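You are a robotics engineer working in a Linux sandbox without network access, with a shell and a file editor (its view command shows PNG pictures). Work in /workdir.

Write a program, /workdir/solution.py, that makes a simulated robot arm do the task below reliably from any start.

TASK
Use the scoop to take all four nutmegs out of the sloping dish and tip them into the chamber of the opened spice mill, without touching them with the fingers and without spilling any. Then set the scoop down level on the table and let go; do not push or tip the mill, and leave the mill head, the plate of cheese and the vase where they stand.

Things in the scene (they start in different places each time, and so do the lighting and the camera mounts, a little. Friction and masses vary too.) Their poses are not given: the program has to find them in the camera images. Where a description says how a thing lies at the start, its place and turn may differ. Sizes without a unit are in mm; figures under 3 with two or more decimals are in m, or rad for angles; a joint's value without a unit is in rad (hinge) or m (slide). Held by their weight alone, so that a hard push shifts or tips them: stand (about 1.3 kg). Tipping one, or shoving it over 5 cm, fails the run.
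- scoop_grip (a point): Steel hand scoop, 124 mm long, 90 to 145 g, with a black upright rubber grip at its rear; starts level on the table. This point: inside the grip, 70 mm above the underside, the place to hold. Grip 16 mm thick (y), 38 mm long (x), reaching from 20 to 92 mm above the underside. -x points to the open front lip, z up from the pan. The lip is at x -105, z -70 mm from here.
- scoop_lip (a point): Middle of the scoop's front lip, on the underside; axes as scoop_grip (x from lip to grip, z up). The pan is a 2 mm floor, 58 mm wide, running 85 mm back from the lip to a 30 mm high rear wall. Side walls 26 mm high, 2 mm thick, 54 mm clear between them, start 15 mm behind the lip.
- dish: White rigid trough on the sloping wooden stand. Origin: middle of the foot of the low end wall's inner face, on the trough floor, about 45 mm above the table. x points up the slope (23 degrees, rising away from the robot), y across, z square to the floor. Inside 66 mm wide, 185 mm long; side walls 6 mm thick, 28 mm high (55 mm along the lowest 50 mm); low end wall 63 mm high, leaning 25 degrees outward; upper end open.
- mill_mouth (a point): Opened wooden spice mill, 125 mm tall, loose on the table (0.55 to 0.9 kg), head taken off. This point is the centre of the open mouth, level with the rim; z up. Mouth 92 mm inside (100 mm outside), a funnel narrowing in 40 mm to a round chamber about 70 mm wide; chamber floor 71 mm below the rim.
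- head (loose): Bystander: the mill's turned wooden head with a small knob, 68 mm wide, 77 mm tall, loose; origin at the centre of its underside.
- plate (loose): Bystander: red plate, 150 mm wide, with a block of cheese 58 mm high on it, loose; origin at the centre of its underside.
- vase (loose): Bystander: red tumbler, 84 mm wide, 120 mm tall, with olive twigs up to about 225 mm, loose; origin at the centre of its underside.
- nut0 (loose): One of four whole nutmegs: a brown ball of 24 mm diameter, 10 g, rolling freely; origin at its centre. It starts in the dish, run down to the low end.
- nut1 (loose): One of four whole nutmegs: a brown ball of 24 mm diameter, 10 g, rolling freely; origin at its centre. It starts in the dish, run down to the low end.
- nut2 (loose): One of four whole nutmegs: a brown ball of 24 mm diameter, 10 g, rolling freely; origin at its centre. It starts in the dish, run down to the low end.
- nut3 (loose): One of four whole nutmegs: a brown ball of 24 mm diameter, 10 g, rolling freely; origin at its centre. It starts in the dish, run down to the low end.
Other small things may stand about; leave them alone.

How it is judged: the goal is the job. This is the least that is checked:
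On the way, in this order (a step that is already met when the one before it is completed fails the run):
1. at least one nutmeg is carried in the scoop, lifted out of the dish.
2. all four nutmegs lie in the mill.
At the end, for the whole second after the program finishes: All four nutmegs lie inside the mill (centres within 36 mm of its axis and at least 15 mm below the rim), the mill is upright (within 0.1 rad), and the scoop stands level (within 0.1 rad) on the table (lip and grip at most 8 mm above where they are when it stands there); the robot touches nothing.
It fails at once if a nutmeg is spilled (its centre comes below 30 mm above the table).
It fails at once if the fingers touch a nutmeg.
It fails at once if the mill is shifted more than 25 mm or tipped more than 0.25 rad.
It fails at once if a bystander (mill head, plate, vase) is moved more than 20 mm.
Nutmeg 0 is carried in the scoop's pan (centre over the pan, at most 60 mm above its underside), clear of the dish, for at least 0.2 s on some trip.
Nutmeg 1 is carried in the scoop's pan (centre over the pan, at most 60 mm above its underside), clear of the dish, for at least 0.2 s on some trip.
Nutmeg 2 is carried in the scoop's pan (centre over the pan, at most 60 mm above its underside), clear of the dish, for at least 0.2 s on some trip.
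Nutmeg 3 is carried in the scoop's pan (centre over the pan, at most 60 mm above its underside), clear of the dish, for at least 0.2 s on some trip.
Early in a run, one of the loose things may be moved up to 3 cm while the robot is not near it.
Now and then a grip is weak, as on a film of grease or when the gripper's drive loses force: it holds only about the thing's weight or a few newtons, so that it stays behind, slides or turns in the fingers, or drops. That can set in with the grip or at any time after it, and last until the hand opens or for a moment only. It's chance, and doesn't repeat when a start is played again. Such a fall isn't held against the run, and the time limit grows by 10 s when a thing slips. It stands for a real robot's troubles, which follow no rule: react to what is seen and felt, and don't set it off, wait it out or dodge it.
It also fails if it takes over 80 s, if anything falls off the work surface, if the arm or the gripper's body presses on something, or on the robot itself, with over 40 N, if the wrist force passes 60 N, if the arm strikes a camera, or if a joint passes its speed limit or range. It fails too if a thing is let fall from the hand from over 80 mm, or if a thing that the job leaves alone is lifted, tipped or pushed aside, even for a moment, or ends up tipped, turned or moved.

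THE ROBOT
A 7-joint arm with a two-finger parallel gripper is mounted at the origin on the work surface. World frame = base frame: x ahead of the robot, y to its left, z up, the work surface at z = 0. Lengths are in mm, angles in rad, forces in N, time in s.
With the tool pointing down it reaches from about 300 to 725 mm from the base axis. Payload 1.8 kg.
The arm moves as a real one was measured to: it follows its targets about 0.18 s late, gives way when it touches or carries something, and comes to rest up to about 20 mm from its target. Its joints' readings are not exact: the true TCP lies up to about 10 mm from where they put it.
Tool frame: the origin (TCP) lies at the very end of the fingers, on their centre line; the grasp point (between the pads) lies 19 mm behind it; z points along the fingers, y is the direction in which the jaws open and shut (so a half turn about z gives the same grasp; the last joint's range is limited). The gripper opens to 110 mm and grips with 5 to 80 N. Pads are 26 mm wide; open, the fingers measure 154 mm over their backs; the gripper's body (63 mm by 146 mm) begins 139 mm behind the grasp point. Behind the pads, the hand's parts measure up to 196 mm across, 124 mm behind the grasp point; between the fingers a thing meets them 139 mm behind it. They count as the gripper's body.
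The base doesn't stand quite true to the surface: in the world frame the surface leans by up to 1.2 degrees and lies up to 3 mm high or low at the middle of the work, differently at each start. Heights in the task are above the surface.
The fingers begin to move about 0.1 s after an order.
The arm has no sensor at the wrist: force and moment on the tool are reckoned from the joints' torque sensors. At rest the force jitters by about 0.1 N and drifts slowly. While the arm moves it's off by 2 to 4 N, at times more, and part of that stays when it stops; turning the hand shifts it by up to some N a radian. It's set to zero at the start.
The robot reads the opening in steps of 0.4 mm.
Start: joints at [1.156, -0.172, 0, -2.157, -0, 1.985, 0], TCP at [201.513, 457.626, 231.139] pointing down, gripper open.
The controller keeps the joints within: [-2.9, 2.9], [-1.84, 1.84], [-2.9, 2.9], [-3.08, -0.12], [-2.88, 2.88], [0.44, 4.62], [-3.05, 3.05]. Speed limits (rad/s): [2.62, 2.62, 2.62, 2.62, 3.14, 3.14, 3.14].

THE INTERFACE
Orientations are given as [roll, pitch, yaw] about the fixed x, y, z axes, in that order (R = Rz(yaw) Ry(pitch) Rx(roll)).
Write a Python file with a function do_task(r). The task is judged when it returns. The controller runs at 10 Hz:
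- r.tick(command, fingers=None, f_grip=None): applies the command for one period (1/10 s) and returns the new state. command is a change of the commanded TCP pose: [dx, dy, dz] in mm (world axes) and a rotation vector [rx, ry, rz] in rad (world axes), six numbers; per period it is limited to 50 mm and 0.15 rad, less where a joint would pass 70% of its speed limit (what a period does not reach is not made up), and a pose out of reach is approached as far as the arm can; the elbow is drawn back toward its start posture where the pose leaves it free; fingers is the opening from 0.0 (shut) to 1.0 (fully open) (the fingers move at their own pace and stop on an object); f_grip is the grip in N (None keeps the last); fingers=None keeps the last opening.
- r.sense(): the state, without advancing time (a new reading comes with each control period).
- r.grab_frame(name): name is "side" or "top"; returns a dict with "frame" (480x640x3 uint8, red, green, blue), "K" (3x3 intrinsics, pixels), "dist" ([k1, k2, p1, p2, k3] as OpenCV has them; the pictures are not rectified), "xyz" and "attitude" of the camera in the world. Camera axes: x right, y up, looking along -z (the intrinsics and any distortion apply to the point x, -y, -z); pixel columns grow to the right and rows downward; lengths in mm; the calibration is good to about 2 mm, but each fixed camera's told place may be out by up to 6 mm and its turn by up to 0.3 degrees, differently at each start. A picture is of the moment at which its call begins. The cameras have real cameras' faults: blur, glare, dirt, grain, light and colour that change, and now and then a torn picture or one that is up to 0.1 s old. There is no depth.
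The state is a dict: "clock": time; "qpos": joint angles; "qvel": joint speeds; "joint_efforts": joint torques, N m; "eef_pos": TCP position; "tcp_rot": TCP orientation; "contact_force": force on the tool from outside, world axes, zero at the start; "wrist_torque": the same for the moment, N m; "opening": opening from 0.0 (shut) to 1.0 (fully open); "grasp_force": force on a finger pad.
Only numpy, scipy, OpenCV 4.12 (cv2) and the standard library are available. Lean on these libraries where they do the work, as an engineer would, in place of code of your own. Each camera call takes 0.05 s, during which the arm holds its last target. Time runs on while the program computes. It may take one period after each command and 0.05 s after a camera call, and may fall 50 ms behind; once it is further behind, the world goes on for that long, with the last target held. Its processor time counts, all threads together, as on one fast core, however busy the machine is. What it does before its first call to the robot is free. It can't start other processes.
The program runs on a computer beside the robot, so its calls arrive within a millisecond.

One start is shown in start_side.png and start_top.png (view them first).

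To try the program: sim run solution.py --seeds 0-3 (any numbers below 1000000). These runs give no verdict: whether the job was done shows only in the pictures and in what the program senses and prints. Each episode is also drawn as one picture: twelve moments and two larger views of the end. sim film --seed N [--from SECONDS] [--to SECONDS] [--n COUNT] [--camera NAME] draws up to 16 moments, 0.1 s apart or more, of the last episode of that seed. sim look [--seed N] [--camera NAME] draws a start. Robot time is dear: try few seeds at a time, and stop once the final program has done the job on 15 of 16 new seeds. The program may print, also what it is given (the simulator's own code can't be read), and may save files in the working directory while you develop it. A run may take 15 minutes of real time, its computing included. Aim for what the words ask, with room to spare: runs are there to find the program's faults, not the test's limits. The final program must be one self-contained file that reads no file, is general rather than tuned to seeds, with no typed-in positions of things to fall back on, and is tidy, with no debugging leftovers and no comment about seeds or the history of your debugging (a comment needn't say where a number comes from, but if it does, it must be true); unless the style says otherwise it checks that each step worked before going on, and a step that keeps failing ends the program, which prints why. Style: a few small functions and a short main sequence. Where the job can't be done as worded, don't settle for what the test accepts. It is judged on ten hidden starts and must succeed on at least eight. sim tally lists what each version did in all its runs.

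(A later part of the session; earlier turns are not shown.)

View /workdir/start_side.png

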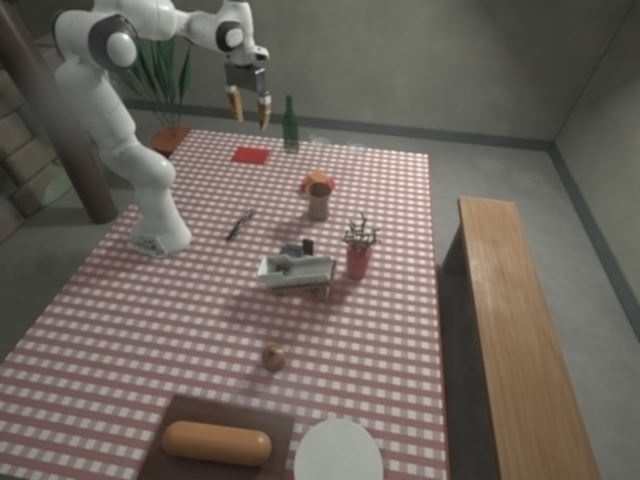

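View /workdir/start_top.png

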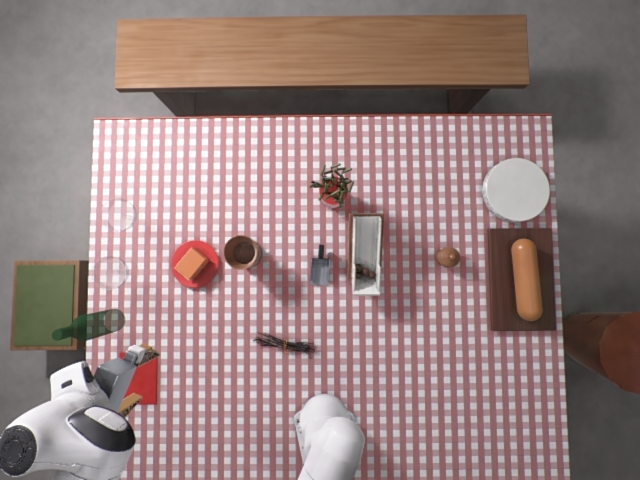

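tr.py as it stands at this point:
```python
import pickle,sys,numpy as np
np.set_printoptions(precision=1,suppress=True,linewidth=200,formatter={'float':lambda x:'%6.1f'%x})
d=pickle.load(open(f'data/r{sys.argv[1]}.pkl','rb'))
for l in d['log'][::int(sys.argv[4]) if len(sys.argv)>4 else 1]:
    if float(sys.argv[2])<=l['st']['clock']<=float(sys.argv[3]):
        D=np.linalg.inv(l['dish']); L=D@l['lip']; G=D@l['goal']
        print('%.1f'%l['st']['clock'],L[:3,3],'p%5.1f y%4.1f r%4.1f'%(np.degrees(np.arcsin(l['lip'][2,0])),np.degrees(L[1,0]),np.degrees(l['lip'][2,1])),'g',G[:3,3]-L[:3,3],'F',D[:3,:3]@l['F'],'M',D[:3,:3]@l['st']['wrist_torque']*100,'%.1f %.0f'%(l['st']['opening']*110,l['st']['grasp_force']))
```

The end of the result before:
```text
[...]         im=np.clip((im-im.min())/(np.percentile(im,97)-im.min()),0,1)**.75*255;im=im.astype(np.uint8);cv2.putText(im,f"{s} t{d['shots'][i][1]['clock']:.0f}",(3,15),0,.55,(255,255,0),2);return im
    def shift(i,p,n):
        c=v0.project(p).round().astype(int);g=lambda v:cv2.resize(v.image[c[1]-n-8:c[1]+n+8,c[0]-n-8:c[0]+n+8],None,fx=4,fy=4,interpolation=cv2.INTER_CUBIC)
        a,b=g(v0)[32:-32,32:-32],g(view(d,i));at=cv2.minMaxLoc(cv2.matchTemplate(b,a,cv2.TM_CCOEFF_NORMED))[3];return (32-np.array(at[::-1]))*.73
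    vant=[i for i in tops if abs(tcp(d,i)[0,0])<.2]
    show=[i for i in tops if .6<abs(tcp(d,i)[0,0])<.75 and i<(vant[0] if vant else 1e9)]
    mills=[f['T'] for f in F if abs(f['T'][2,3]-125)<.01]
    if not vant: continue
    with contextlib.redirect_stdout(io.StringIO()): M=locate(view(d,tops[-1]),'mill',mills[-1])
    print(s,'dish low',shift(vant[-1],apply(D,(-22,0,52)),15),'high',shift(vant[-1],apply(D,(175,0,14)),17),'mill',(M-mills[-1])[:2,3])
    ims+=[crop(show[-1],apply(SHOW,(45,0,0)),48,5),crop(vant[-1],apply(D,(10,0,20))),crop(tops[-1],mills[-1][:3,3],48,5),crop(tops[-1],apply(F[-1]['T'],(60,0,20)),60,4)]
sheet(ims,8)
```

```bash
cd /workdir && cat run.log | sed -n 1,220p
```

```bash
cd /workdir && python3 tr.py 8 23 33; echo; python3 tr.py 9 23 32
```

```text
seed 0: ran (52.45 s, 0.85 s of it while the program computed)
  peaks (forces smoothed over 0.04 s; joint_speed as a share of its limit): {'wrist_N': 5.89, 'joint_speed': 0.47}
  printed:
    locate dish [463.4 193.3  45. ] -0.162 0.154
    misplaced [-1.2 -1.7] 0.162
    locate scoop [420.   24.1   0. ] 0.016 0.212
    slack 101.91297789446983
    misplaced [-6.4  0.3] 0.146
    hold [-9.96 10.42  0.12] 0.162 69.92903152353392
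       lip -0.2 -1.3
    misplaced [0.6 5.8] 0.164
    pan 0.19 13.675
    misplaced [-0.5 -6.7] 0.106
    locate mill [ 541.7 -166.9  125. ] -0.006 0.183
    floor True [65.5  2.   2.7] 20.3083
    end True [26.9  2.6  3.5] 23.9083
    end True [5.3 2.  4.9] 25.5083
    top [-20.   -2.2  54.8] 28.8083
    side True [-20.9  -6.2  57.8] 29.8083
    side True [-23.6  -0.4  57.4] 30.9083
    misplaced [-5.6  4.1] 0.144
    hold [-6.24 10.07  0.07] 0.164 69.93332334150182
       lip -0.3 2.6
    misplaced [-1.1  5.6] 0.14
    pan 1.44 34.3083
    dish 0.14 0.17
    misplaced [-4.7  1.7] 0.146
    hold [-10.3   10.62   0.12] 0.157 69.99987384484484
       lip -0.1 -1.5
    misplaced [3.  1.7] 0.165
    pan 0.12 43.2
    down True 0.14232952717338776
    misplaced [-2.7 -2.6] 0.152
    locate scoop [417.8  23.2   0. ] 0.01 0.166
    KEY 446103 end 51.1
seed 1: ran (52.62 s, 0.92 s of it while the program computed)
  peaks (forces smoothed over 0.04 s; joint_speed as a share of its limit): {'wrist_N': 4.88, 'joint_speed': 0.48}
  printed:
    locate dish [ 467.9 -232.8   45. ] 0.136 0.169
    misplaced [-9.   5.3] 0.137
    locate scoop [402.6 -24.5   0. ] 0.389 0.2
    slack 149.80462381746358
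    misplaced [2.8 0.6] 0.159
    hold [1.77 7.09 0.06] 0.169 69.65237339340092
       lip 6.3 1.3
    misplaced [0.8 9.1] 0.145
    pan 0.05 13.3417
    misplaced [0.  0.6] 0.15
    locate mill [512.1 264.5 125. ] 0.004 0.141
    floor True [66.8 -0.3 -2.7] 20.2
    end True [ 1.1 -1.6 -1.5] 24.7
    top [-23.6  -0.7  48.9] 28.0
    side True [-21.3  -6.1  50. ] 28.8
    side True [-15.7   6.2  53.5] 31.3
    misplaced [ 0.3 -9.8] 0.157
    hold [ 3.04 -0.01  0.  ] 0.166 69.99843464132027
       lip 3.1 -0.0
    misplaced [ 0.3 -1. ] 0.13
    pan 0.75 35.0
    dish 0.06 0.24
    misplaced [  3.2 -11.4] 0.156
    hold [2.69 3.54 0.03] 0.174 69.99988825039509
       lip 5.1 0.4
    misplaced [0.7 0. ] 0.148
    pan 0.05 43.5583
    down True -0.9887021471523951
    misplaced [-2.2 -8.5] 0.128
    locate scoop [401.8 -27.9   0. ] 0.413 0.211
    KEY 448962 end 51.3
seed 2: ran (53.05 s, 0.85 s of it while the program computed)
  peaks (forces smoothed over 0.04 s; joint_speed as a share of its limit): {'wrist_N': 5.99, 'joint_speed': 0.52}
  printed:
    locate dish [487.2 185.1  45. ] -0.131 0.145
    misplaced [ 0.2 -2.3] 0.142
    locate scoop [434.7  18.6   0. ] 0.042 0.198
    slack 139.91626562909732
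    misplaced [0.3 0.5] 0.151
    hold [-8.5   7.58  0.15] 0.169 69.98603582502255
       lip 4.3 -7.2
    misplaced [1.3 7.9] 0.118
    pan 0.08 13.575
    misplaced [-4.2 -6.8] 0.12
    locate mill [ 606.1 -204.5  125. ] -0.023 0.186
    floor True [63.3  1.7  5. ] 20.1083
    end True [-1.6  0.   6.1] 24.2083
    top [-25.4  -1.7  57.2] 27.5083
    side True [-17.4 -10.1  61.5] 29.3083
    side True [-20.3  -3.1  64.5] 30.8083
    misplaced [1.6 2.3] 0.15
    hold [-1.93  4.48  0.06] 0.179 70.0003072090476
       lip 2.7 -1.3
    misplaced [1.7 3.9] 0.109
    pan 1.4 34.1083
    dish 0.08 0.3
    misplaced [-1.3 -5. ] 0.163
    hold [-8.13  6.05  0.14] 0.165 70.00009280989616
       lip 3.5 -7.6
    misplaced [2.1 2.5] 0.118
    pan 0.11 43.775
    down True 0.5669605118503185
    misplaced [-3.9 -1.2] 0.135
    locate scoop [433.6  15.6   0. ] 0.046 0.197
    KEY 435170 end 51.8
seed 3: ran (51.48 s, 0.88 s of it while the program computed)
  peaks (forces smoothed over 0.04 s; joint_speed as a share of its limit): {'wrist_N': 5.05, 'joint_speed': 0.53}
  printed:
    locate dish [ 486.2 -215.9   45. ] 0.02 0.169
    misplaced [-5.7 -3.6] 0.153
    locate scoop [463.6 -65.1   0. ] 0.232 0.15
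    slack 90.14996909150733
    misplaced [3.1 6.4] 0.144
    hold [-11.     9.41   0.15] 0.152 69.57246009757
       lip 1.5 -5.1
    misplaced [-1.   4.4] 0.135
    pan 0.21 13.5083
    misplaced [1.6 0.5] 0.138
    locate mill [578.5 136.9 125. ] 0.005 0.18
    floor True [65.8 -2.2  2. ] 19.7417
    end True [ 2.  -1.1  1.4] 24.1417
    top [-24.   -1.   50.6] 27.4417
    side True [-26.  -14.3  53.8] 29.1417
    side True [-22.1  -4.5  53.9] 30.6417
    misplaced [ 2.5 -3.2] 0.133
    hold [-11.29   8.29   0.09] 0.153 69.57220934475117
       lip -3.9 -0.8
    misplaced [-1.3 -1.4] 0.125
    pan 0.82 34.2417
    dish 0.02 0.35
    misplaced [ 5.4 -6.1] 0.143
    hold [-11.76   5.37   0.18] 0.149 69.99992262757587
       lip 3.9 -12.2
    misplaced [ 0.5 -4.3] 0.131
    pan 0.19 42.4083
    down True 1.389287383696562
    misplaced [-0.9  0.3] 0.145
    locate scoop [462.5 -58.8   0. ] 0.234 0.157
    KEY 427659 end 50.2
seed 4: stopped at 80.00 s: out of time (80.0 s, 1.22 s of it while the program computed)
  peaks (forces smoothed over 0.04 s; joint_speed as a share of its limit): {'wrist_N': 6.56, 'joint_speed': 0.52}
  printed:
    locate dish [484.3 195.9  45. ] -0.139 0.139
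    misplaced [-7.6 -3.2] 0.145
    locate scoop [473.  -5.   0.] 0.15 0.19
    slack 140.7272709425729
    misplaced [ 2.8 12.3] 0.136
    hold [3.4  9.5  0.12] 0.163 69.60037159550211
       lip 13.3 -2.3
    misplaced [ 4.7 11.6] 0.118
    pan 0.19 13.5333
    misplaced [ -5.2 -10.9] 0.121
    locate mill [ 529.8 -218.1  125. ] 0.078 0.188
    floor True [64.6  0.2 -2.3] 20.225
    end True [-0.8 -0.9 -0.9] 24.225
    top [-24.4  -0.3  49.2] 27.525
    side True [-21.1 -11.6  55.5] 29.325
    side True [-23.7  -4.3  54.8] 31.225
    misplaced [0.1 4.2] 0.137
    hold [3.26 5.99 0.04] 0.168 69.99995767072505
       lip 6.1 2.3
    misplaced [2.8 9.7] 0.107
    pan 1.19 34.625
    dish 0.74 0.32
    locate dish [482.7 190.2  45. ] -0.098 0.143
    misplaced [-4.5 -3.7] 0.127
    hold [1.59 3.25 0.1 ] 0.174 70.00010923253285
       lip 9.7 -6.6
    misplaced [1.4 0.6] 0.123
    pan 0.17 44.0667
    misplaced [-6.5 -9.1] 0.125
    locate mill [ 529.7 -218.1  125. ] 0.099 0.193
    floor True [66.6  0.7 -1.3] 50.6083
    end True [-3.1  0.1  0.3] 54.7083
    top [-26.4   0.2  50.1] 58.0083
    side True [-21.   -6.7  53.9] 58.9083
    side True [-21.5   3.3  56.8] 60.1083
    misplaced [2.4 3. ] 0.136
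    hold [4.44 7.93 0.07] 0.153 70.00042971230869
       lip 10.5 0.4
    misplaced [7.2 9.6] 0.116
    pan 0.78 63.4083
    dish 0.14 0.32
    misplaced [-6.8 -3.5] 0.132
    hold [1.07 4.3  0.11] 0.175 69.99997045189957
       lip 10.4 -6.9
    misplaced [-0.8 -0.4] 0.124
    pan 0.2 72.7667
    down True 0.7714541400012536
    Exception ignored in: <_io.TextIOWrapper mode='rw' encoding='UTF-8'>
    Traceback (most recent call last):
    BrokenPipeError: [Errno 32] Broken pipe
seed 5: ran (53.0 s, 1.0 s of it while the program computed)
  peaks (forces smoothed over 0.04 s; joint_speed as a share of its limit): {'wrist_N': 6.18, 'joint_speed': 0.48}
  printed:
    locate dish [ 412.4 -218.    45. ] -0.076 0.188
    misplaced [-5.1 -2. ] 0.152
    locate scoop [394.3  -2.9   0. ] 0.226 0.188
    slack 116.25853700565276
    misplaced [-1.5  4.8] 0.164
    hold [-1.73 11.02  0.12] 0.134 69.96226754038418
       lip 8.2 -0.8
    misplaced [0.7 6.8] 0.148
    pan 0.07 13.425
    misplaced [-1.6  2.9] 0.134
    locate mill [571.3 210.5 125. ] 0.113 0.16
    floor True [67.8  0.7 -4.3] 20.2833
    end True [-0.1 -2.  -3.6] 24.9833
    top [-24.3  -2.4  45.5] 28.2833
    side True [-22.8 -16.6  49.9] 30.2833
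    side True [-18.3  -7.   52.5] 31.7833
    misplaced [-1.8 -1. ] 0.159
    hold [0.87 4.   0.01] 0.153 70.00009965593563
       lip 1.3 3.5
    misplaced [ 1.1 -0.1] 0.149
    pan 0.65 35.4833
    dish 0.16 0.19
    misplaced [-1.  -0.9] 0.165
    hold [-1.5   8.88  0.11] 0.146 69.99985258502875
       lip 8.1 -2.6
    misplaced [ 0.2 -2.2] 0.146
```

```text
23.1 [  25.3    0.6    0.2] p 27.4 y-0.1 r 0.2 g [ -21.7   -0.5   -2.1] F [   4.0   -0.0    2.5] M [  11.4   16.1  -28.6] 13.7 70
23.2 [  25.2    0.6    0.2] p 27.4 y-0.1 r 0.2 g [ -22.7   -0.5   -2.1] F [   4.3    0.2    2.7] M [  13.6   12.0  -31.3] 13.7 70
23.3 [  25.1    0.6    0.2] p 27.4 y-0.1 r 0.2 g [ -24.5   -0.5   -2.0] F [   4.6   -0.1    3.0] M [  10.7    5.7  -29.4] 13.7 70
23.4 [  24.9    0.7    0.1] p 27.4 y-0.1 r 0.2 g [ -26.0   -0.6   -1.7] F [   4.7    0.2    3.0] M [  10.0   -2.3  -31.6] 13.7 70
23.5 [  24.2    0.9    0.2] p 27.3 y-0.0 r 0.2 g [ -27.0   -0.8   -1.5] F [   4.4    0.2    3.0] M [  16.6   -1.2  -29.4] 13.7 70
23.6 [  22.5    1.2    0.1] p 27.3 y-0.0 r 0.2 g [ -27.1   -1.1   -1.2] F [   3.7   -0.4    3.2] M [  16.1   34.1  -24.6] 13.7 70
23.7 [  19.6    1.3   -0.1] p 27.1 y 0.1 r 0.1 g [ -26.4   -1.2   -0.7] F [   2.4   -0.0    4.6] M [  10.6   66.3  -23.2] 13.7 70
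23.8 [  16.4    1.1   -0.0] p 27.0 y 0.1 r 0.0 g [ -25.9   -1.0    0.2] F [   1.8    0.4    2.4] M [   7.0   92.4  -22.1] 13.7 70
23.9 [  12.0    0.6   -0.2] p 26.8 y 0.1 r-0.0 g [ -24.6   -0.5    0.3] F [   2.9    0.5    4.1] M [  21.6   56.8  -28.0] 13.7 70
24.0 [   8.3    0.4    0.0] p 26.7 y-0.0 r-0.0 g [ -23.4   -0.3    0.8] F [   2.6    0.5    1.9] M [  42.7   67.2  -30.9] 13.7 70
24.1 [   3.6    0.5    0.0] p 26.6 y-0.1 r-0.0 g [ -21.3   -0.4    0.5] F [   3.4    0.4    1.3] M [  31.0   59.0  -33.5] 13.7 70
24.2 [  -0.6    0.5    0.1] p 26.5 y-0.1 r-0.1 g [ -19.4   -0.4   -0.1] F [   2.2    0.0    1.3] M [  34.1   78.1  -24.3] 13.7 70
24.3 [  -1.9    0.8    0.4] p 26.8 y 0.0 r-0.1 g [ -20.9   -0.7   -0.9] F [   4.1   -0.1   -0.4] M [ -27.2  -31.6  -28.1] 13.7 70
24.4 [  -2.1    1.0    0.6] p 27.2 y 0.2 r-0.0 g [ -22.7   -0.9   -2.4] F [   4.4   -0.0   -0.8] M [ -30.2  -66.7  -25.0] 13.7 70
24.5 [  -2.3    1.0    0.7] p 27.5 y 0.1 r 0.1 g [ -24.4   -0.9   -4.0] F [   6.1   -0.3   -0.3] M [ -22.6  -86.6  -31.4] 13.7 70
24.6 [  -2.3    1.0    0.6] p 27.6 y-0.0 r 0.2 g [ -22.5   -0.9   -4.3] F [   6.6   -0.2    0.5] M [  -6.4  -88.6  -35.2] 13.7 70
24.7 [  -2.3    0.9    0.6] p 27.6 y-0.1 r 0.2 g [ -20.5   -0.8   -4.2] F [   6.2   -0.1    0.2] M [  -3.5  -72.4  -33.0] 13.7 70
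24.8 [  -2.3    0.9    0.6] p 27.6 y-0.1 r 0.2 g [ -18.6   -0.8   -4.4] F [   6.2   -0.0    0.5] M [  -2.4  -72.4  -34.3] 13.7 70
24.9 [  -2.3    0.9    0.6] p 27.6 y-0.1 r 0.2 g [ -16.7   -0.8   -4.3] F [   5.8    0.1    0.2] M [   3.0  -60.9  -33.9] 13.7 70
25.0 [  -2.2    1.0    0.7] p 27.6 y-0.1 r 0.2 g [ -15.1   -0.9   -4.6] F [   5.1    0.2   -0.3] M [   3.8  -33.9  -33.2] 13.7 70
25.1 [  -2.1    0.9    0.7] p 27.6 y-0.1 r 0.2 g [ -15.2   -0.8   -2.1] F [   4.0    0.7   -0.5] M [  22.0    1.4  -34.8] 13.7 70
25.2 [  -2.4    0.7    1.2] p 27.2 y-0.6 r 0.4 g [ -15.2   -0.6   -0.4] F [   3.8    1.4   -0.8] M [  45.6    7.6  -40.2] 13.7 70
25.3 [  -3.1    0.6    2.6] p 26.6 y-0.9 r 0.4 g [ -15.0   -0.5    0.5] F [   3.9    1.9   -2.7] M [  55.7  -10.9  -34.3] 13.7 70
25.4 [  -3.9    0.4    4.4] p 25.6 y-0.8 r 0.3 g [ -15.0   -0.3    0.8] F [   3.6    0.7   -4.2] M [  52.2  -39.1  -28.3] 13.7 70
25.5 [  -5.0   -0.1    6.1] p 24.5 y-0.5 r 0.1 g [ -15.0    0.2    1.1] F [   2.7    1.7   -5.2] M [  47.4  -41.6  -32.8] 13.7 70
25.6 [  -7.2   -1.1    7.5] p 23.4 y-0.2 r-0.0 g [ -14.4    1.2    1.3] F [   2.4   -0.1   -4.2] M [  39.0  -32.5  -19.8] 13.7 70
25.7 [  -9.5   -1.7    9.0] p 22.3 y-0.1 r-0.2 g [ -13.8    1.8    1.5] F [   2.7    0.2   -5.1] M [  29.8  -38.7  -24.9] 13.7 70
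25.8 [ -11.9   -2.0   10.6] p 21.3 y-0.1 r-0.2 g [ -13.0    2.1    1.7] F [   2.1    1.0   -5.5] M [  20.2  -43.9  -28.9] 13.7 70
25.9 [ -14.8   -2.0   12.3] p 20.2 y-0.1 r-0.2 g [ -12.0    2.1    1.5] F [   2.6    0.3   -5.9] M [  16.9  -44.2  -27.9] 13.7 70
26.0 [ -18.2   -1.9   14.1] p 19.1 y-0.2 r-0.2 g [ -10.5    2.0    1.3] F [   2.7    0.4   -4.6] M [  21.1  -27.0  -31.9] 13.7 70
26.1 [ -21.2   -1.7   16.0] p 17.9 y-0.1 r-0.2 g [  -9.0    1.8    1.2] F [   1.2   -0.4   -4.6] M [  25.2  -34.2  -21.8] 13.7 70
26.2 [ -23.3   -1.6   17.6] p 16.7 y-0.1 r-0.2 g [  -9.1    1.7    1.0] F [   1.9    0.3   -4.6] M [  18.8  -45.1  -28.3] 13.7 70
26.3 [ -23.6   -1.7   19.2] p 15.7 y-0.0 r-0.2 g [ -10.5    1.8    1.1] F [   2.6   -0.4   -4.5] M [  -0.1  -78.3  -23.0] 13.7 70
26.4 [ -23.5   -1.9   20.7] p 14.6 y-0.0 r-0.2 g [ -12.2    2.0    1.2] F [   4.2   -0.5   -4.0] M [  -7.5  -81.3  -29.9] 13.7 70
26.5 [ -23.8   -2.1   22.7] p 13.4 y-0.0 r-0.2 g [ -12.9    2.2    1.3] F [   3.1   -0.3   -3.3] M [ -12.5 -104.6  -26.9] 13.7 70
26.6 [ -24.2   -2.3   24.9] p 12.1 y-0.1 r-0.2 g [ -13.7    2.4    1.0] F [   2.9   -0.5   -3.2] M [ -13.2 -126.9  -25.7] 13.7 70
26.7 [ -24.5   -2.1   27.2] p 10.7 y-0.1 r-0.2 g [ -14.6    2.2    0.6] F [   2.5   -0.9   -2.9] M [ -28.1 -145.6  -16.4] 13.7 70
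26.8 [ -24.5   -2.1   29.4] p  9.3 y-0.2 r-0.2 g [ -15.9    2.2    0.2] F [   2.6   -0.6   -2.5] M [ -43.6 -163.4  -17.3] 13.7 70
26.9 [ -24.3   -2.3   31.5] p  8.0 y-0.1 r-0.2 g [ -17.3    2.4    0.0] F [   3.3   -0.4   -1.7] M [ -51.2 -174.6  -19.6] 13.7 70
27.0 [ -24.1   -2.4   33.5] p  6.6 y-0.1 r-0.2 g [ -18.3    2.6    0.1] F [   3.9   -2.4   -2.1] M [ -57.9 -202.0   -8.8] 13.7 70
27.1 [ -24.2   -2.3   35.7] p  5.2 y-0.1 r-0.2 g [ -18.9    2.3   -0.0] F [   3.0   -2.3   -0.0] M [ -66.9 -199.7    0.5] 13.7 70
27.2 [ -24.8   -2.1   38.5] p  3.7 y-0.1 r-0.2 g [ -19.0    2.0   -0.6] F [   4.3   -1.8   -0.4] M [ -69.6 -226.5   -4.4] 13.7 70
27.3 [ -25.2   -1.6   41.0] p  2.2 y-0.0 r-0.2 g [ -18.8    1.5   -0.8] F [   6.1   -0.8   -0.7] M [ -33.4 -208.1  -11.6] 13.7 70
27.4 [ -34.9    0.4   47.8] p -0.7 y 0.0 r-0.1 g [  -8.8   -0.6   -4.9] F [   2.0   -1.2    1.6] M [  -7.1   -2.3  -18.1] 13.7 70
27.5 [ -42.7    2.6   52.5] p -3.2 y 0.1 r-0.1 g [  -1.8   -2.7   -7.5] F [   4.1   -0.8    0.6] M [ -41.8 -100.9   -2.0] 13.7 70
27.6 [ -41.9    2.5   52.4] p -4.2 y 0.2 r-0.3 g [  -1.3   -2.6   -6.8] F [   1.5   -0.2    2.2] M [ -21.9  -20.9  -13.6] 13.7 70
27.7 [ -40.4    2.6   49.8] p -4.8 y 0.1 r-0.2 g [  -2.3   -2.7   -4.1] F [   3.0   -0.1    9.7] M [ -34.6  104.4  -15.2] 13.7 70
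27.8 [ -40.1    2.6   50.7] p -5.2 y-0.0 r-0.0 g [  -0.3   -2.8   -3.8] F [   1.1    0.3    5.6] M [  -6.4   58.2  -29.1] 13.7 70
27.9 [ -39.8    2.4   51.2] p -5.3 y-0.0 r 0.0 g [   0.6   -4.4   -3.7] F [   1.2   -0.1    3.6] M [  -5.7   14.4  -27.3] 13.7 70
28.0 [ -38.6    1.2   51.2] p -5.3 y 0.9 r 0.1 g [   0.3   -5.3   -3.4] F [   0.4    0.1    4.5] M [ -22.6   43.9  -18.4] 13.7 70
28.1 [ -38.0    0.1   51.3] p -5.3 y 1.6 r 0.2 g [   0.4   -6.2   -3.1] F [   0.3   -0.3    4.2] M [ -41.9   51.0   -8.8] 13.7 70
28.2 [ -37.9    0.0   51.3] p -5.3 y 1.7 r 0.2 g [   1.0   -8.2   -2.9] F [   0.2   -0.3    4.2] M [ -25.5   53.3  -18.0] 13.7 70
28.3 [ -37.8   -0.5   51.3] p -5.3 y 2.0 r 0.2 g [   1.4   -9.8   -2.6] F [   0.0    0.4    4.8] M [ -22.8   61.0  -23.6] 13.7 70
28.4 [ -37.4   -1.1   51.4] p -5.2 y 2.4 r 0.3 g [   1.6  -11.1   -2.3] F [  -0.3    0.0    4.9] M [ -21.3   60.1  -18.6] 13.7 70
28.5 [ -37.0   -1.4   51.4] p -5.2 y 2.5 r 0.3 g [   1.8  -12.8   -2.1] F [  -0.0    0.0    4.7] M [  -4.1   53.7  -27.8] 13.7 70
28.6 [ -36.4   -1.8   51.3] p -5.2 y 2.4 r 0.3 g [   1.8  -14.4   -1.8] F [  -0.1    0.8    4.1] M [   6.4   39.2  -35.6] 13.7 70
28.7 [ -35.6   -2.4   51.3] p -5.1 y 2.3 r 0.3 g [   1.4  -15.4   -1.5] F [  -0.2    2.4    4.6] M [  43.1   50.6  -73.6] 13.7 70
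28.8 [ -35.3   -2.7   51.2] p -5.1 y 2.3 r 0.3 g [   1.6  -16.1   -1.2] F [  -0.5    3.2    4.0] M [  62.0   54.4  -95.4] 13.7 70
28.9 [ -35.3   -2.7   51.2] p -5.1 y 2.3 r 0.3 g [   1.9  -16.7   -1.1] F [  -0.8    3.2    4.1] M [  59.9   55.6  -92.7] 13.7 70
29.0 [ -35.3   -2.7   51.2] p -5.1 y 2.3 r 0.3 g [   2.1  -14.1   -1.0] F [  -0.8    3.6    4.1] M [  66.7   57.5  -96.4] 13.7 70
29.1 [ -34.7   -2.5   51.1] p -5.1 y 1.3 r 0.2 g [   1.8  -11.9   -0.7] F [   0.1    2.8    4.1] M [  64.0   33.2  -84.5] 13.7 70
29.2 [ -33.7   -2.7   50.8] p -5.1 y 0.0 r 0.1 g [   1.3   -9.2   -0.2] F [   0.0    3.0    3.7] M [  88.2   47.1 -112.8] 13.7 70
29.3 [ -33.5   -2.4   50.8] p -5.1 y-0.2 r 0.1 g [   1.5   -6.9    0.0] F [  -0.4    2.5    3.4] M [  55.7   44.6  -84.0] 13.7 70
29.4 [ -33.3   -1.6   50.8] p -5.0 y-0.7 r 0.1 g [   1.6   -5.3    0.1] F [   0.3    0.3    2.2] M [  -5.5   -0.2  -26.4] 13.7 70
29.5 [ -32.9   -0.9   50.8] p -5.0 y-1.1 r 0.1 g [   1.5   -3.8    0.2] F [   0.7    0.1    1.3] M [ -18.7  -26.8  -18.7] 13.7 70
29.6 [ -32.2   -0.1   50.7] p -4.9 y-1.4 r 0.1 g [   1.0   -2.5    0.4] F [   0.7   -0.3    1.3] M [ -14.0  -34.3  -15.3] 13.7 70
29.7 [ -31.3    0.7   50.5] p -4.8 y-1.7 r 0.1 g [   0.4   -1.5    0.8] F [   1.0   -0.8    1.6] M [  -7.6  -32.9  -12.8] 13.7 70
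29.8 [ -30.5    1.5   50.5] p -4.7 y-2.0 r 0.1 g [   0.1   -0.5    1.0] F [   1.0    0.1    0.9] M [ -12.1  -39.7  -18.5] 13.7 70
29.9 [ -29.9    2.2   50.6] p -4.7 y-2.2 r 0.1 g [  -0.3    0.8    1.1] F [   0.5   -0.8    1.4] M [ -13.0  -37.4  -12.4] 13.7 70
30.0 [ -29.2    3.5   50.9] p -4.6 y-2.2 r 0.1 g [  -0.7    1.1    0.9] F [   1.0   -0.8    1.0] M [ -13.8  -38.4  -11.4] 13.7 70
30.1 [ -28.7    5.6   51.3] p -4.5 y-2.1 r 0.1 g [  -0.8    0.7    0.6] F [   1.3   -1.1    2.5] M [  -3.6  -27.4  -12.5] 13.7 70
30.2 [ -28.5    5.7   51.2] p -4.4 y-2.0 r-0.1 g [  -0.3    2.2    1.0] F [   0.9   -2.4    3.0] M [ -51.2   -2.6   17.0] 13.7 70
30.3 [ -28.4    5.8   51.2] p -4.4 y-2.0 r-0.2 g [   0.2    3.1    1.4] F [   0.9   -2.4    2.3] M [ -64.4    2.4   22.1] 13.7 70
30.4 [ -28.3    5.9   51.2] p -4.3 y-2.1 r-0.2 g [  -0.6   -1.2    1.1] F [   0.9   -2.7    2.1] M [ -70.1   -1.2   23.2] 13.7 70
30.5 [ -28.1    5.9   51.2] p -4.3 y-2.1 r-0.2 g [  -1.0   -3.3    1.2] F [   0.5   -3.2    2.1] M [ -91.6    5.2   37.5] 13.7 70
30.6 [ -28.1    5.9   51.5] p -4.5 y-2.1 r-0.3 g [  -1.0   -4.4    0.9] F [   1.2   -3.8    1.6] M [ -98.8  -20.4   38.3] 13.7 70
30.7 [ -27.8    5.6   52.2] p -5.0 y-1.9 r-0.4 g [  -0.7   -4.0    2.0] F [   1.4   -2.6    1.7] M [ -82.9  -16.8   24.6] 13.7 70
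30.8 [ -27.3    4.7   53.0] p -5.5 y-1.5 r-0.5 g [   0.5   -3.1    5.7] F [   1.1   -2.2    0.9] M [ -60.4  -25.7   13.6] 13.7 70
30.9 [ -26.4    3.4   54.3] p -6.2 y-0.9 r-0.7 g [   2.0   -1.9   10.9] F [   0.8   -0.5    0.6] M [ -24.7  -44.9  -10.7] 13.7 70
31.0 [ -24.9    2.5   57.2] p -7.0 y-0.4 r-0.7 g [   3.2   -1.0   15.3] F [   0.8   -0.6   -0.2] M [ -28.9  -57.9   -8.9] 13.7 70
31.1 [ -23.2    2.0   62.7] p -8.0 y-0.1 r-0.5 g [   4.2   -0.5   17.2] F [   1.3   -0.7    0.1] M [ -30.2  -59.9  -11.7] 13.7 70
31.2 [ -20.9    1.9   70.1] p -9.1 y-0.1 r-0.3 g [   4.3   -0.4   16.2] F [   1.0   -0.3    0.6] M [ -27.4  -63.3  -10.6] 13.7 70
31.3 [ -17.9    2.0   78.3] p-10.0 y-0.2 r-0.2 g [   2.9   -0.5   12.6] F [   1.6   -0.8    1.0] M [ -24.2  -62.4  -11.2] 13.7 70
31.4 [ -14.5    2.2   85.6] p-10.7 y-0.3 r-0.1 g [   0.2   -0.7    7.1] F [   2.0    0.0    1.3] M [ -20.8  -66.7  -21.1] 13.7 70
31.5 [ -11.6    3.2   90.4] p-11.1 y-0.3 r-0.1 g [  -1.3   -1.7    5.6] F [   1.6   -0.2    1.2] M [ -15.0  -73.2  -18.2] 13.7 70
31.6 [ -10.3    3.7   93.1] p-11.4 y-0.2 r-0.0 g [   1.2   -2.2   11.8] F [   2.1   -0.2    0.8] M [ -13.5  -76.9  -22.1] 13.7 70
31.7 [ -10.3    3.3   96.6] p-11.9 y-0.1 r-0.1 g [   6.6   -1.8   20.9] F [   2.0    0.9    0.9] M [ -13.5  -72.4  -29.7] 13.7 70
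31.8 [  -9.2    2.8  103.3] p-12.3 y-0.0 r-0.2 g [  11.6   -1.3   28.6] F [   2.1   -0.1   -0.5] M [ -17.9  -73.0  -25.2] 13.7 70
31.9 [  -4.6    2.6  112.3] p-12.6 y-0.0 r-0.2 g [  13.2   -1.1   34.0] F [   0.2   -0.6    0.2] M [ -12.5  -82.0  -13.6] 13.7 70
32.0 [   3.0    2.8  124.0] p-12.5 y-0.0 r-0.2 g [  10.8   -1.3   34.9] F [   2.4    0.5   -1.0] M [ -22.1  -87.0  -28.5] 13.7 70
32.1 [  11.6    2.8  139.0] p-12.1 y 0.1 r-0.0 g [   6.1   -1.3   28.8] F [   2.5    0.4    0.3] M [ -18.8  -82.0  -27.8] 13.7 70
32.2 [  18.3    2.5  155.0] p-11.8 y 0.1 r 0.1 g [   0.7   -1.0   16.2] F [   2.4   -0.5    1.5] M [ -14.9  -76.6  -19.2] 13.7 70
32.3 [  21.8    2.0  168.0] p-11.5 y 0.2 r 0.2 g [  -2.8   -3.4    2.9] F [   2.9    0.4    2.0] M [ -19.3  -65.5  -27.5] 13.7 70
32.4 [  22.3    1.2  175.1] p-11.5 y 0.4 r 0.2 g [  -3.4  -10.4   -4.8] F [   1.9    0.0    2.8] M [ -15.7  -59.9  -22.6] 13.7 70
32.5 [  21.0   -1.5  176.1] p-11.8 y 1.6 r 0.4 g [  -2.2  -19.5   -6.8] F [   0.2   -0.6    1.7] M [ -14.2  -69.7  -12.1] 13.7 70
32.6 [  19.6   -6.3  174.5] p-12.1 y 4.0 r 0.8 g [  -1.1  -29.2   -6.4] F [   1.1    0.0    2.3] M [  -3.9  -68.6  -21.5] 13.7 70
32.7 [  19.0  -16.1  171.4] p-12.3 y 7.5 r 1.0 g [  -0.7  -35.6   -4.6] F [   0.7    0.3    1.7] M [  -5.5  -75.0  -24.9] 13.7 70
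32.8 [  19.3  -31.7  168.1] p-12.5 y11.8 r 0.8 g [  -1.3  -36.8   -2.7] F [   2.6   -0.6    1.4] M [  -1.8  -76.6  -29.4] 13.7 70
32.9 [  19.9  -49.5  165.5] p-12.8 y16.7 r 0.5 g [  -2.1  -35.2   -1.4] F [   1.5   -1.1    1.2] M [   3.2  -79.9  -21.1] 13.7 70
33.0 [  19.7  -66.8  164.5] p-13.2 y21.7 r 0.4 g [  -2.1  -32.4   -1.6] F [   2.9   -0.7    1.5] M [   9.8  -75.6  -31.5] 13.7 70

23.0 [  23.0   -1.7    2.6] p 27.2 y-0.0 r-0.1 g [ -27.4    0.8   -2.7] F [   2.0    0.6    3.9] M [  20.4   49.0   23.7] 13.7 70
23.1 [  20.9   -1.7    2.6] p 27.1 y 0.0 r-0.1 g [ -27.3    0.8   -2.1] F [   2.2   -0.2    1.9] M [   4.8   49.6   22.1] 13.7 70
23.2 [  16.8   -1.7    2.1] p 26.8 y 0.1 r-0.1 g [ -25.2    0.8   -1.9] F [   1.7    1.5    4.9] M [  30.1   58.9   17.2] 13.7 70
23.3 [  14.6   -1.4    2.5] p 26.8 y 0.1 r-0.0 g [ -25.1    0.6   -1.2] F [   2.2    1.0    1.9] M [   5.5   70.0   13.1] 13.7 70
23.4 [  12.3   -0.9    2.6] p 26.8 y 0.1 r 0.1 g [ -24.7    0.0   -1.5] F [   2.3    1.4    1.5] M [  -6.2   45.4   13.6] 13.7 70
23.5 [   9.5   -0.4    2.6] p 26.9 y 0.1 r 0.2 g [ -23.8   -0.5   -2.0] F [   2.4   -0.0    1.7] M [   2.4   55.9   23.6] 13.7 70
23.6 [   7.0   -0.4    2.6] p 26.9 y 0.0 r 0.2 g [ -23.2   -0.4   -2.4] F [   1.7   -0.3    2.2] M [   6.8   67.4   25.7] 13.7 70
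23.7 [   4.7   -0.6    2.5] p 26.9 y 0.0 r 0.1 g [ -23.1   -0.3   -2.4] F [   1.0   -0.7    0.3] M [  -7.4   77.5   28.4] 13.7 70
23.8 [   2.4   -0.6    2.0] p 26.9 y 0.0 r 0.0 g [ -23.2   -0.2   -3.0] F [   1.5    0.3    3.8] M [  17.8   56.5   28.9] 13.7 70
23.9 [   1.4   -0.6    2.2] p 27.0 y 0.0 r-0.0 g [ -24.4   -0.3   -2.5] F [   1.6   -0.5    3.1] M [   7.4   63.4   33.5] 13.7 70
24.0 [   0.2   -0.6    2.2] p 27.1 y 0.0 r-0.0 g [ -25.4   -0.3   -2.3] F [   2.6   -0.5    3.1] M [  17.2   28.8   28.4] 13.7 70
24.1 [  -0.2   -0.6    2.5] p 27.3 y-0.0 r-0.0 g [ -26.8   -0.3   -2.3] F [   3.3   -0.9    1.0] M [   7.3  -21.4   28.3] 13.7 70
24.2 [  -0.3   -0.6    2.6] p 27.4 y-0.1 r-0.0 g [ -28.1   -0.2   -3.1] F [   4.0   -0.5    0.7] M [  12.3  -41.7   25.1] 13.7 70
24.3 [  -0.3   -0.6    2.6] p 27.4 y-0.1 r-0.0 g [ -27.2   -0.2   -3.0] F [   4.2   -0.5    1.0] M [  12.7  -49.4   21.9] 13.7 70
24.4 [  -0.3   -0.6    2.6] p 27.4 y-0.1 r-0.0 g [ -26.2   -0.2   -2.8] F [   4.0   -0.5    1.0] M [   6.0  -46.2   21.5] 13.7 70
24.5 [  -0.3   -0.6    2.6] p 27.4 y-0.1 r-0.0 g [ -25.3   -0.3   -2.5] F [   4.1   -0.8    0.8] M [  -1.7  -42.2   24.3] 13.7 70
24.6 [  -0.3   -0.6    2.5] p 27.4 y-0.1 r-0.0 g [ -24.4   -0.3   -2.4] F [   4.1   -1.0    0.7] M [  -9.2  -36.2   26.5] 13.7 70
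24.7 [  -0.3   -0.5    2.5] p 27.4 y-0.0 r-0.0 g [ -21.1   -0.3   -7.4] F [   4.0   -1.2    0.8] M [ -14.7  -30.5   26.0] 13.7 70
24.8 [  -0.4   -0.9    2.7] p 27.3 y 0.2 r-0.2 g [ -21.1    0.1   -5.1] F [   3.8   -0.1    0.7] M [  30.9  -65.5   12.9] 13.7 70
24.9 [  -0.5   -1.2    3.2] p 27.0 y 0.6 r-0.5 g [ -21.3    0.3   -3.3] F [   3.1    0.1   -1.6] M [  31.6  -88.4   15.1] 13.7 70
25.0 [  -0.8   -1.4    4.2] p 26.5 y 0.6 r-0.8 g [ -21.9    0.6   -2.3] F [   3.0    0.3   -3.2] M [  32.3  -90.1   18.2] 13.7 70
25.1 [  -1.6   -1.1    6.2] p 25.8 y 0.6 r-0.9 g [ -22.3    0.3   -2.3] F [   2.8   -0.3   -5.1] M [  -7.0 -101.3   22.7] 13.7 70
25.2 [  -4.2    0.1    8.4] p 24.7 y 0.6 r-0.8 g [ -21.2   -1.0   -2.8] F [   3.0   -0.7   -4.7] M [ -11.7  -48.0   22.9] 13.7 70
25.3 [  -8.2    1.4   10.5] p 23.5 y 0.5 r-0.3 g [ -18.7   -2.2   -3.2] F [   2.1    0.1   -5.0] M [  -5.9  -50.6   19.6] 13.7 70
25.4 [ -11.0    1.7   12.3] p 22.3 y 0.4 r 0.0 g [ -17.8   -2.6   -3.3] F [   2.6   -0.8   -5.5] M [  13.1  -65.4   24.8] 13.7 70
25.5 [ -12.2    1.4   13.2] p 21.4 y 0.2 r 0.1 g [ -18.3   -2.2   -2.6] F [   3.6    0.3   -5.6] M [  39.5  -95.9   14.8] 13.7 70
25.6 [ -13.5    0.7   13.9] p 20.5 y-0.0 r 0.2 g [ -18.5   -1.5   -1.5] F [   3.6    1.5   -4.7] M [  53.4 -102.4    2.3] 13.7 70
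25.7 [ -15.7   -0.4   15.2] p 19.4 y-0.1 r 0.1 g [ -17.4   -0.5   -0.9] F [   3.7   -0.1   -5.5] M [  44.8  -95.1    9.7] 13.7 70
25.8 [ -18.9   -1.2   17.0] p 18.1 y 0.0 r-0.0 g [ -15.6    0.4   -0.9] F [   1.6    0.3   -5.3] M [  28.1  -92.5   20.1] 13.7 70
25.9 [ -20.6   -1.4   19.4] p 16.9 y 0.1 r-0.0 g [ -16.0    0.6   -1.8] F [   1.8    0.0   -6.7] M [  21.4 -134.1   19.7] 13.7 70
26.0 [ -21.2   -1.5   21.1] p 15.8 y 0.2 r-0.0 g [ -17.7    0.6   -2.1] F [   2.2    0.3   -5.2] M [  29.0 -144.2   23.8] 13.7 70
26.1 [ -21.4   -1.6   22.6] p 14.8 y 0.2 r-0.1 g [ -19.3    0.7   -2.0] F [   2.0    0.9   -4.7] M [  20.0 -166.0   26.0] 13.7 70
26.2 [ -21.5   -1.9   24.4] p 13.7 y 0.4 r-0.1 g [ -21.0    1.1   -2.2] F [   3.1    0.5   -3.7] M [  16.1 -186.5   31.5] 13.7 70
26.3 [ -21.7   -2.0   26.3] p 12.4 y 0.4 r-0.2 g [ -22.1    1.2   -2.2] F [   3.7    0.3   -3.2] M [  14.2 -208.8   28.7] 13.7 70
26.4 [ -21.8   -1.9   28.4] p 11.0 y 0.3 r-0.1 g [ -23.0    1.1   -2.3] F [   4.2    0.5   -3.4] M [   1.2 -226.9   28.7] 13.7 70
26.5 [ -21.7   -1.9   30.5] p  9.6 y 0.2 r-0.1 g [ -23.8    1.1   -2.3] F [   3.9   -0.1   -3.2] M [  -2.6 -244.9   32.9] 13.7 70
26.6 [ -21.8   -1.9   32.9] p  8.2 y 0.1 r 0.0 g [ -24.6    1.0   -2.6] F [   3.3    0.0   -1.6] M [  -2.8 -245.4   35.8] 13.7 70
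26.7 [ -21.9   -1.9   35.2] p  6.8 y 0.1 r 0.0 g [ -25.3    1.0   -2.8] F [   4.0   -0.2   -1.4] M [  -5.8 -272.1   33.7] 13.7 70
26.8 [ -21.6   -1.9   37.2] p  5.4 y 0.1 r 0.0 g [ -26.1    1.0   -2.6] F [   4.6    0.0   -0.7] M [ -12.9 -285.4   31.7] 13.7 70
26.9 [ -21.3   -1.9   39.3] p  4.0 y 0.1 r-0.0 g [ -26.5    1.1   -2.3] F [   4.5   -0.2   -0.5] M [ -22.7 -308.3   37.1] 13.7 70
27.0 [ -21.0   -1.9   41.5] p  2.5 y 0.1 r-0.0 g [ -27.0    1.1   -2.1] F [   5.2   -1.0    0.7] M [ -21.9 -320.7   40.0] 13.7 70
27.1 [ -20.8   -1.8   43.7] p  1.0 y 0.1 r-0.0 g [ -27.0    1.0   -1.7] F [   5.8   -0.9    3.0] M [  -1.8  -85.9   24.7] 13.7 70
27.2 [ -36.1    2.3   51.2] p -2.6 y 0.1 r 0.6 g [ -10.8   -3.2   -6.4] F [   5.0   -0.1   -0.8] M [ -12.8 -198.3   31.5] 13.7 70
27.3 [ -37.0    2.4   52.8] p -4.2 y 0.2 r 0.7 g [  -8.6   -3.3   -7.4] F [   3.5   -0.2   -0.1] M [   9.8 -149.1   22.3] 13.7 70
27.4 [ -36.5    2.3   52.9] p -5.1 y 0.1 r 0.6 g [  -8.2   -3.1   -7.0] F [   3.9    2.2    4.6] M [  53.8    2.1  -22.7] 13.7 70
27.5 [ -36.9    1.9   53.3] p -5.4 y-0.1 r 0.5 g [  -6.1   -2.7   -6.7] F [   2.4    2.0    3.5] M [  47.6   -0.7  -18.7] 13.7 70
27.6 [ -37.0    1.6   53.6] p -5.4 y-0.1 r 0.4 g [  -4.6   -3.5   -6.3] F [   1.8    1.8    1.9] M [  49.0  -24.8  -19.4] 13.7 70
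27.7 [ -36.9    1.2   53.7] p -5.5 y 0.1 r 0.3 g [  -3.9   -4.3   -6.1] F [   0.5    1.1    0.8] M [  33.7    5.6   -9.3] 13.7 70
27.8 [ -36.8    0.7   53.8] p -5.7 y 0.4 r 0.0 g [  -3.9   -5.3   -6.1] F [  -0.2    0.7    0.9] M [  25.9   31.0   -3.2] 13.7 70
27.9 [ -36.8    0.5   53.8] p -5.7 y 0.5 r-0.1 g [  -4.0   -6.9   -6.2] F [  -0.4    0.8    1.3] M [  45.7   30.2  -13.8] 13.7 70
28.0 [ -36.8    0.2   53.8] p -5.7 y 0.7 r-0.0 g [  -4.2   -8.2   -6.2] F [  -0.9    1.4    1.5] M [  45.9   39.0  -17.8] 13.7 70
28.1 [ -36.8   -0.5   53.8] p -5.7 y 1.1 r 0.0 g [  -4.4   -8.9   -6.3] F [  -1.0    1.5    2.5] M [  59.6   52.7  -23.9] 13.7 70
28.2 [ -36.8   -1.0   53.8] p -5.7 y 1.3 r 0.0 g [  -4.5   -9.7   -6.4] F [  -0.4    1.7    2.9] M [  73.9   57.6  -36.8] 13.7 70
28.3 [ -36.9   -1.5   53.8] p -5.7 y 1.5 r 0.0 g [  -4.4  -10.5   -6.4] F [  -0.1    2.4    3.4] M [  89.2   51.3  -46.1] 13.7 70
28.4 [ -36.9   -2.1   53.8] p -5.7 y 1.8 r 0.1 g [  -4.0  -10.9   -6.2] F [   0.9    2.8    4.3] M [ 100.5   51.6  -58.3] 13.7 70
28.5 [ -36.9   -2.4   53.8] p -5.7 y 1.9 r 0.1 g [  -3.1  -11.3   -5.8] F [   0.9    3.0    4.4] M [ 105.5   52.5  -64.6] 13.7 70
28.6 [ -36.9   -2.6   53.9] p -5.7 y 2.0 r 0.1 g [  -2.2  -11.8   -5.4] F [   1.2    3.5    4.3] M [ 110.6   46.0  -71.3] 13.7 70
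28.7 [ -37.0   -2.6   53.9] p -5.7 y 2.0 r 0.1 g [  -1.2   -9.3   -5.0] F [   1.2    3.3    4.4] M [ 109.5   44.8  -65.1] 13.7 70
28.8 [ -37.0   -2.6   54.0] p -5.6 y 1.3 r 0.2 g [  -0.2   -6.8   -4.6] F [   0.8    2.9    0.9] M [  78.6  -23.1  -45.6] 13.7 70
28.9 [ -36.8   -2.3   53.4] p -5.2 y 0.3 r 0.4 g [  -0.1   -4.5   -3.9] F [  -0.5    3.3    0.5] M [  90.6  -20.3  -54.7] 13.7 70
29.0 [ -36.7   -2.2   53.2] p -5.2 y 0.1 r 0.5 g [  -0.5   -2.2   -3.9] F [  -1.1    3.2    0.7] M [  67.7   20.5  -36.2] 13.7 70
29.1 [ -36.3   -1.4   53.0] p -5.1 y-0.4 r 0.4 g [  -1.4   -0.5   -3.9] F [  -1.1    1.2   -0.2] M [  24.1   32.4   -1.4] 13.7 70
29.2 [ -35.7   -0.7   52.6] p -5.0 y-1.1 r 0.3 g [  -2.6    1.3   -3.9] F [  -1.6    1.1    1.7] M [  19.3   58.6    1.3] 13.7 70
29.3 [ -35.6    0.0   52.4] p -5.0 y-1.5 r 0.2 g [  -3.3    3.1   -3.8] F [  -1.6    1.4    3.1] M [  22.9   71.4    1.6] 13.7 70
29.4 [ -35.5    0.7   52.1] p -4.9 y-1.8 r 0.2 g [  -3.7    4.9   -3.7] F [  -1.6    0.6    4.0] M [  -0.9   94.1   16.3] 13.7 70
29.5 [ -35.3    1.3   51.9] p -4.9 y-2.1 r 0.1 g [  -4.0    6.7   -3.5] F [  -1.7   -0.1    5.6] M [ -17.2  118.4   32.2] 13.7 70
29.6 [ -35.2    1.5   51.8] p -4.9 y-2.2 r 0.1 g [  -3.9    8.4   -3.4] F [  -1.4   -1.3    6.0] M [ -24.5  131.4   37.4] 13.7 70
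29.7 [ -35.2    1.5   51.7] p -4.9 y-2.1 r-0.1 g [  -3.6    9.8   -3.1] F [  -1.9   -1.5    5.8] M [ -46.8  123.3   52.0] 13.7 70
29.8 [ -35.2    1.5   51.5] p -4.8 y-2.0 r-0.3 g [  -3.5   11.2   -2.9] F [  -2.4   -1.8    5.5] M [ -64.7  128.7   63.1] 13.7 70
29.9 [ -35.3    1.5   51.4] p -4.8 y-2.0 r-0.3 g [  -3.6   12.4   -2.9] F [  -2.3   -2.4    5.9] M [ -70.4  128.4   70.0] 13.7 70
30.0 [ -35.3    1.6   51.4] p -4.7 y-2.0 r-0.4 g [   0.9   -0.6   -0.0] F [  -2.2   -2.3    5.1] M [ -77.3  119.5   67.9] 13.7 70
30.1 [ -35.3    1.6   51.4] p -4.7 y-2.0 r-0.4 g [   1.5   -1.6    1.6] F [  -2.3   -2.6    5.2] M [ -78.3  123.1   70.6] 13.7 70
30.2 [ -35.2    1.4   51.5] p -4.8 y-1.9 r-0.5 g [   1.8   -1.9    2.4] F [  -2.6   -2.0    4.7] M [ -69.5  136.7   57.7] 13.7 70
30.3 [ -35.1    1.1   51.7] p -4.9 y-1.5 r-0.7 g [   2.4   -1.6    4.0] F [  -2.0   -2.3    4.6] M [ -93.0  120.1   69.4] 13.7 70
30.4 [ -34.6    2.1   52.2] p -5.2 y-1.3 r-0.8 g [   3.5   -2.6    8.0] F [  -2.1   -2.1    3.5] M [ -60.1   62.4   62.1] 13.7 70
30.5 [ -33.2    4.7   53.5] p -5.8 y-1.0 r-0.5 g [   4.5   -5.2   13.1] F [  -1.5   -1.3   -0.1] M [ -12.3  -15.5   35.6] 13.7 70
30.6 [ -31.1    4.8   55.1] p -6.7 y-0.6 r-0.4 g [   5.2   -5.3   18.9] F [  -1.9   -2.6   -2.8] M [ -80.6  -38.9   81.5] 13.7 70
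30.7 [ -28.6    4.3   58.0] p -7.6 y-0.3 r-0.2 g [   5.3   -4.8   23.3] F [  -2.0   -2.3   -2.3] M [ -49.2  -66.6   69.2] 13.7 70
30.8 [ -25.5    4.0   63.8] p -8.6 y-0.2 r 0.1 g [   4.7   -4.6   24.0] F [  -0.3   -1.2   -3.3] M [ -54.1  -74.5   49.9] 13.7 70
30.9 [ -22.3    3.8   71.7] p -9.6 y-0.1 r 0.3 g [   3.1   -4.3   20.7] F [  -0.4   -1.1   -2.7] M [ -39.5  -82.1   46.3] 13.7 70
31.0 [ -19.4    3.5   79.4] p-10.5 y 0.1 r 0.3 g [   0.9   -4.1   14.6] F [  -0.8   -0.2   -3.1] M [ -36.6  -87.7   38.6] 13.7 70
31.1 [ -17.1    3.3   85.1] p-11.0 y 0.2 r 0.3 g [   0.0   -3.8   12.4] F [  -0.9   -1.0   -2.1] M [ -13.4  -88.7   39.9] 13.7 70
31.2 [ -15.7    3.7   89.0] p-11.4 y 0.3 r 0.3 g [   2.4   -4.3   17.4] F [  -1.4    0.4   -2.7] M [  -1.7  -95.9   22.7] 13.7 70
31.3 [ -14.6    4.3   94.4] p-11.8 y 0.3 r 0.4 g [   6.7   -4.8   24.6] F [  -1.8   -0.2   -2.8] M [   7.8  -97.7   25.5] 13.7 70
31.4 [ -12.3    3.9  103.4] p-12.1 y 0.2 r 0.4 g [  10.5   -4.4   30.0] F [  -1.3    0.7   -1.0] M [  11.4  -82.8   18.7] 13.7 70
31.5 [  -7.2    2.3  114.7] p-12.2 y-0.0 r 0.3 g [  11.6   -2.9   33.3] F [  -1.7   -0.1   -2.5] M [   0.8  -96.3   27.0] 13.7 70
31.6 [  -0.2    0.6  127.2] p-12.0 y-0.3 r 0.1 g [  10.0   -1.1   33.3] F [  -1.2    0.1   -2.8] M [  -4.4  -97.3   25.2] 13.7 70
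31.7 [   6.9   -0.3  141.3] p-11.8 y-0.5 r-0.0 g [   6.6   -0.2   28.2] F [  -0.9    0.1   -1.9] M [  -1.7  -94.6   24.3] 13.7 70
31.8 [  12.6   -0.2  155.6] p-11.7 y-0.4 r-0.1 g [   2.3   -0.3   17.3] F [  -1.2   -0.9   -1.8] M [   2.4  -94.9   29.0] 13.7 70
31.9 [  16.4    0.3  166.9] p-11.7 y-0.3 r-0.0 g [  -2.0    2.3    6.2] F [  -0.4    0.4   -1.9] M [ -10.0  -84.9   21.0] 13.7 70
```

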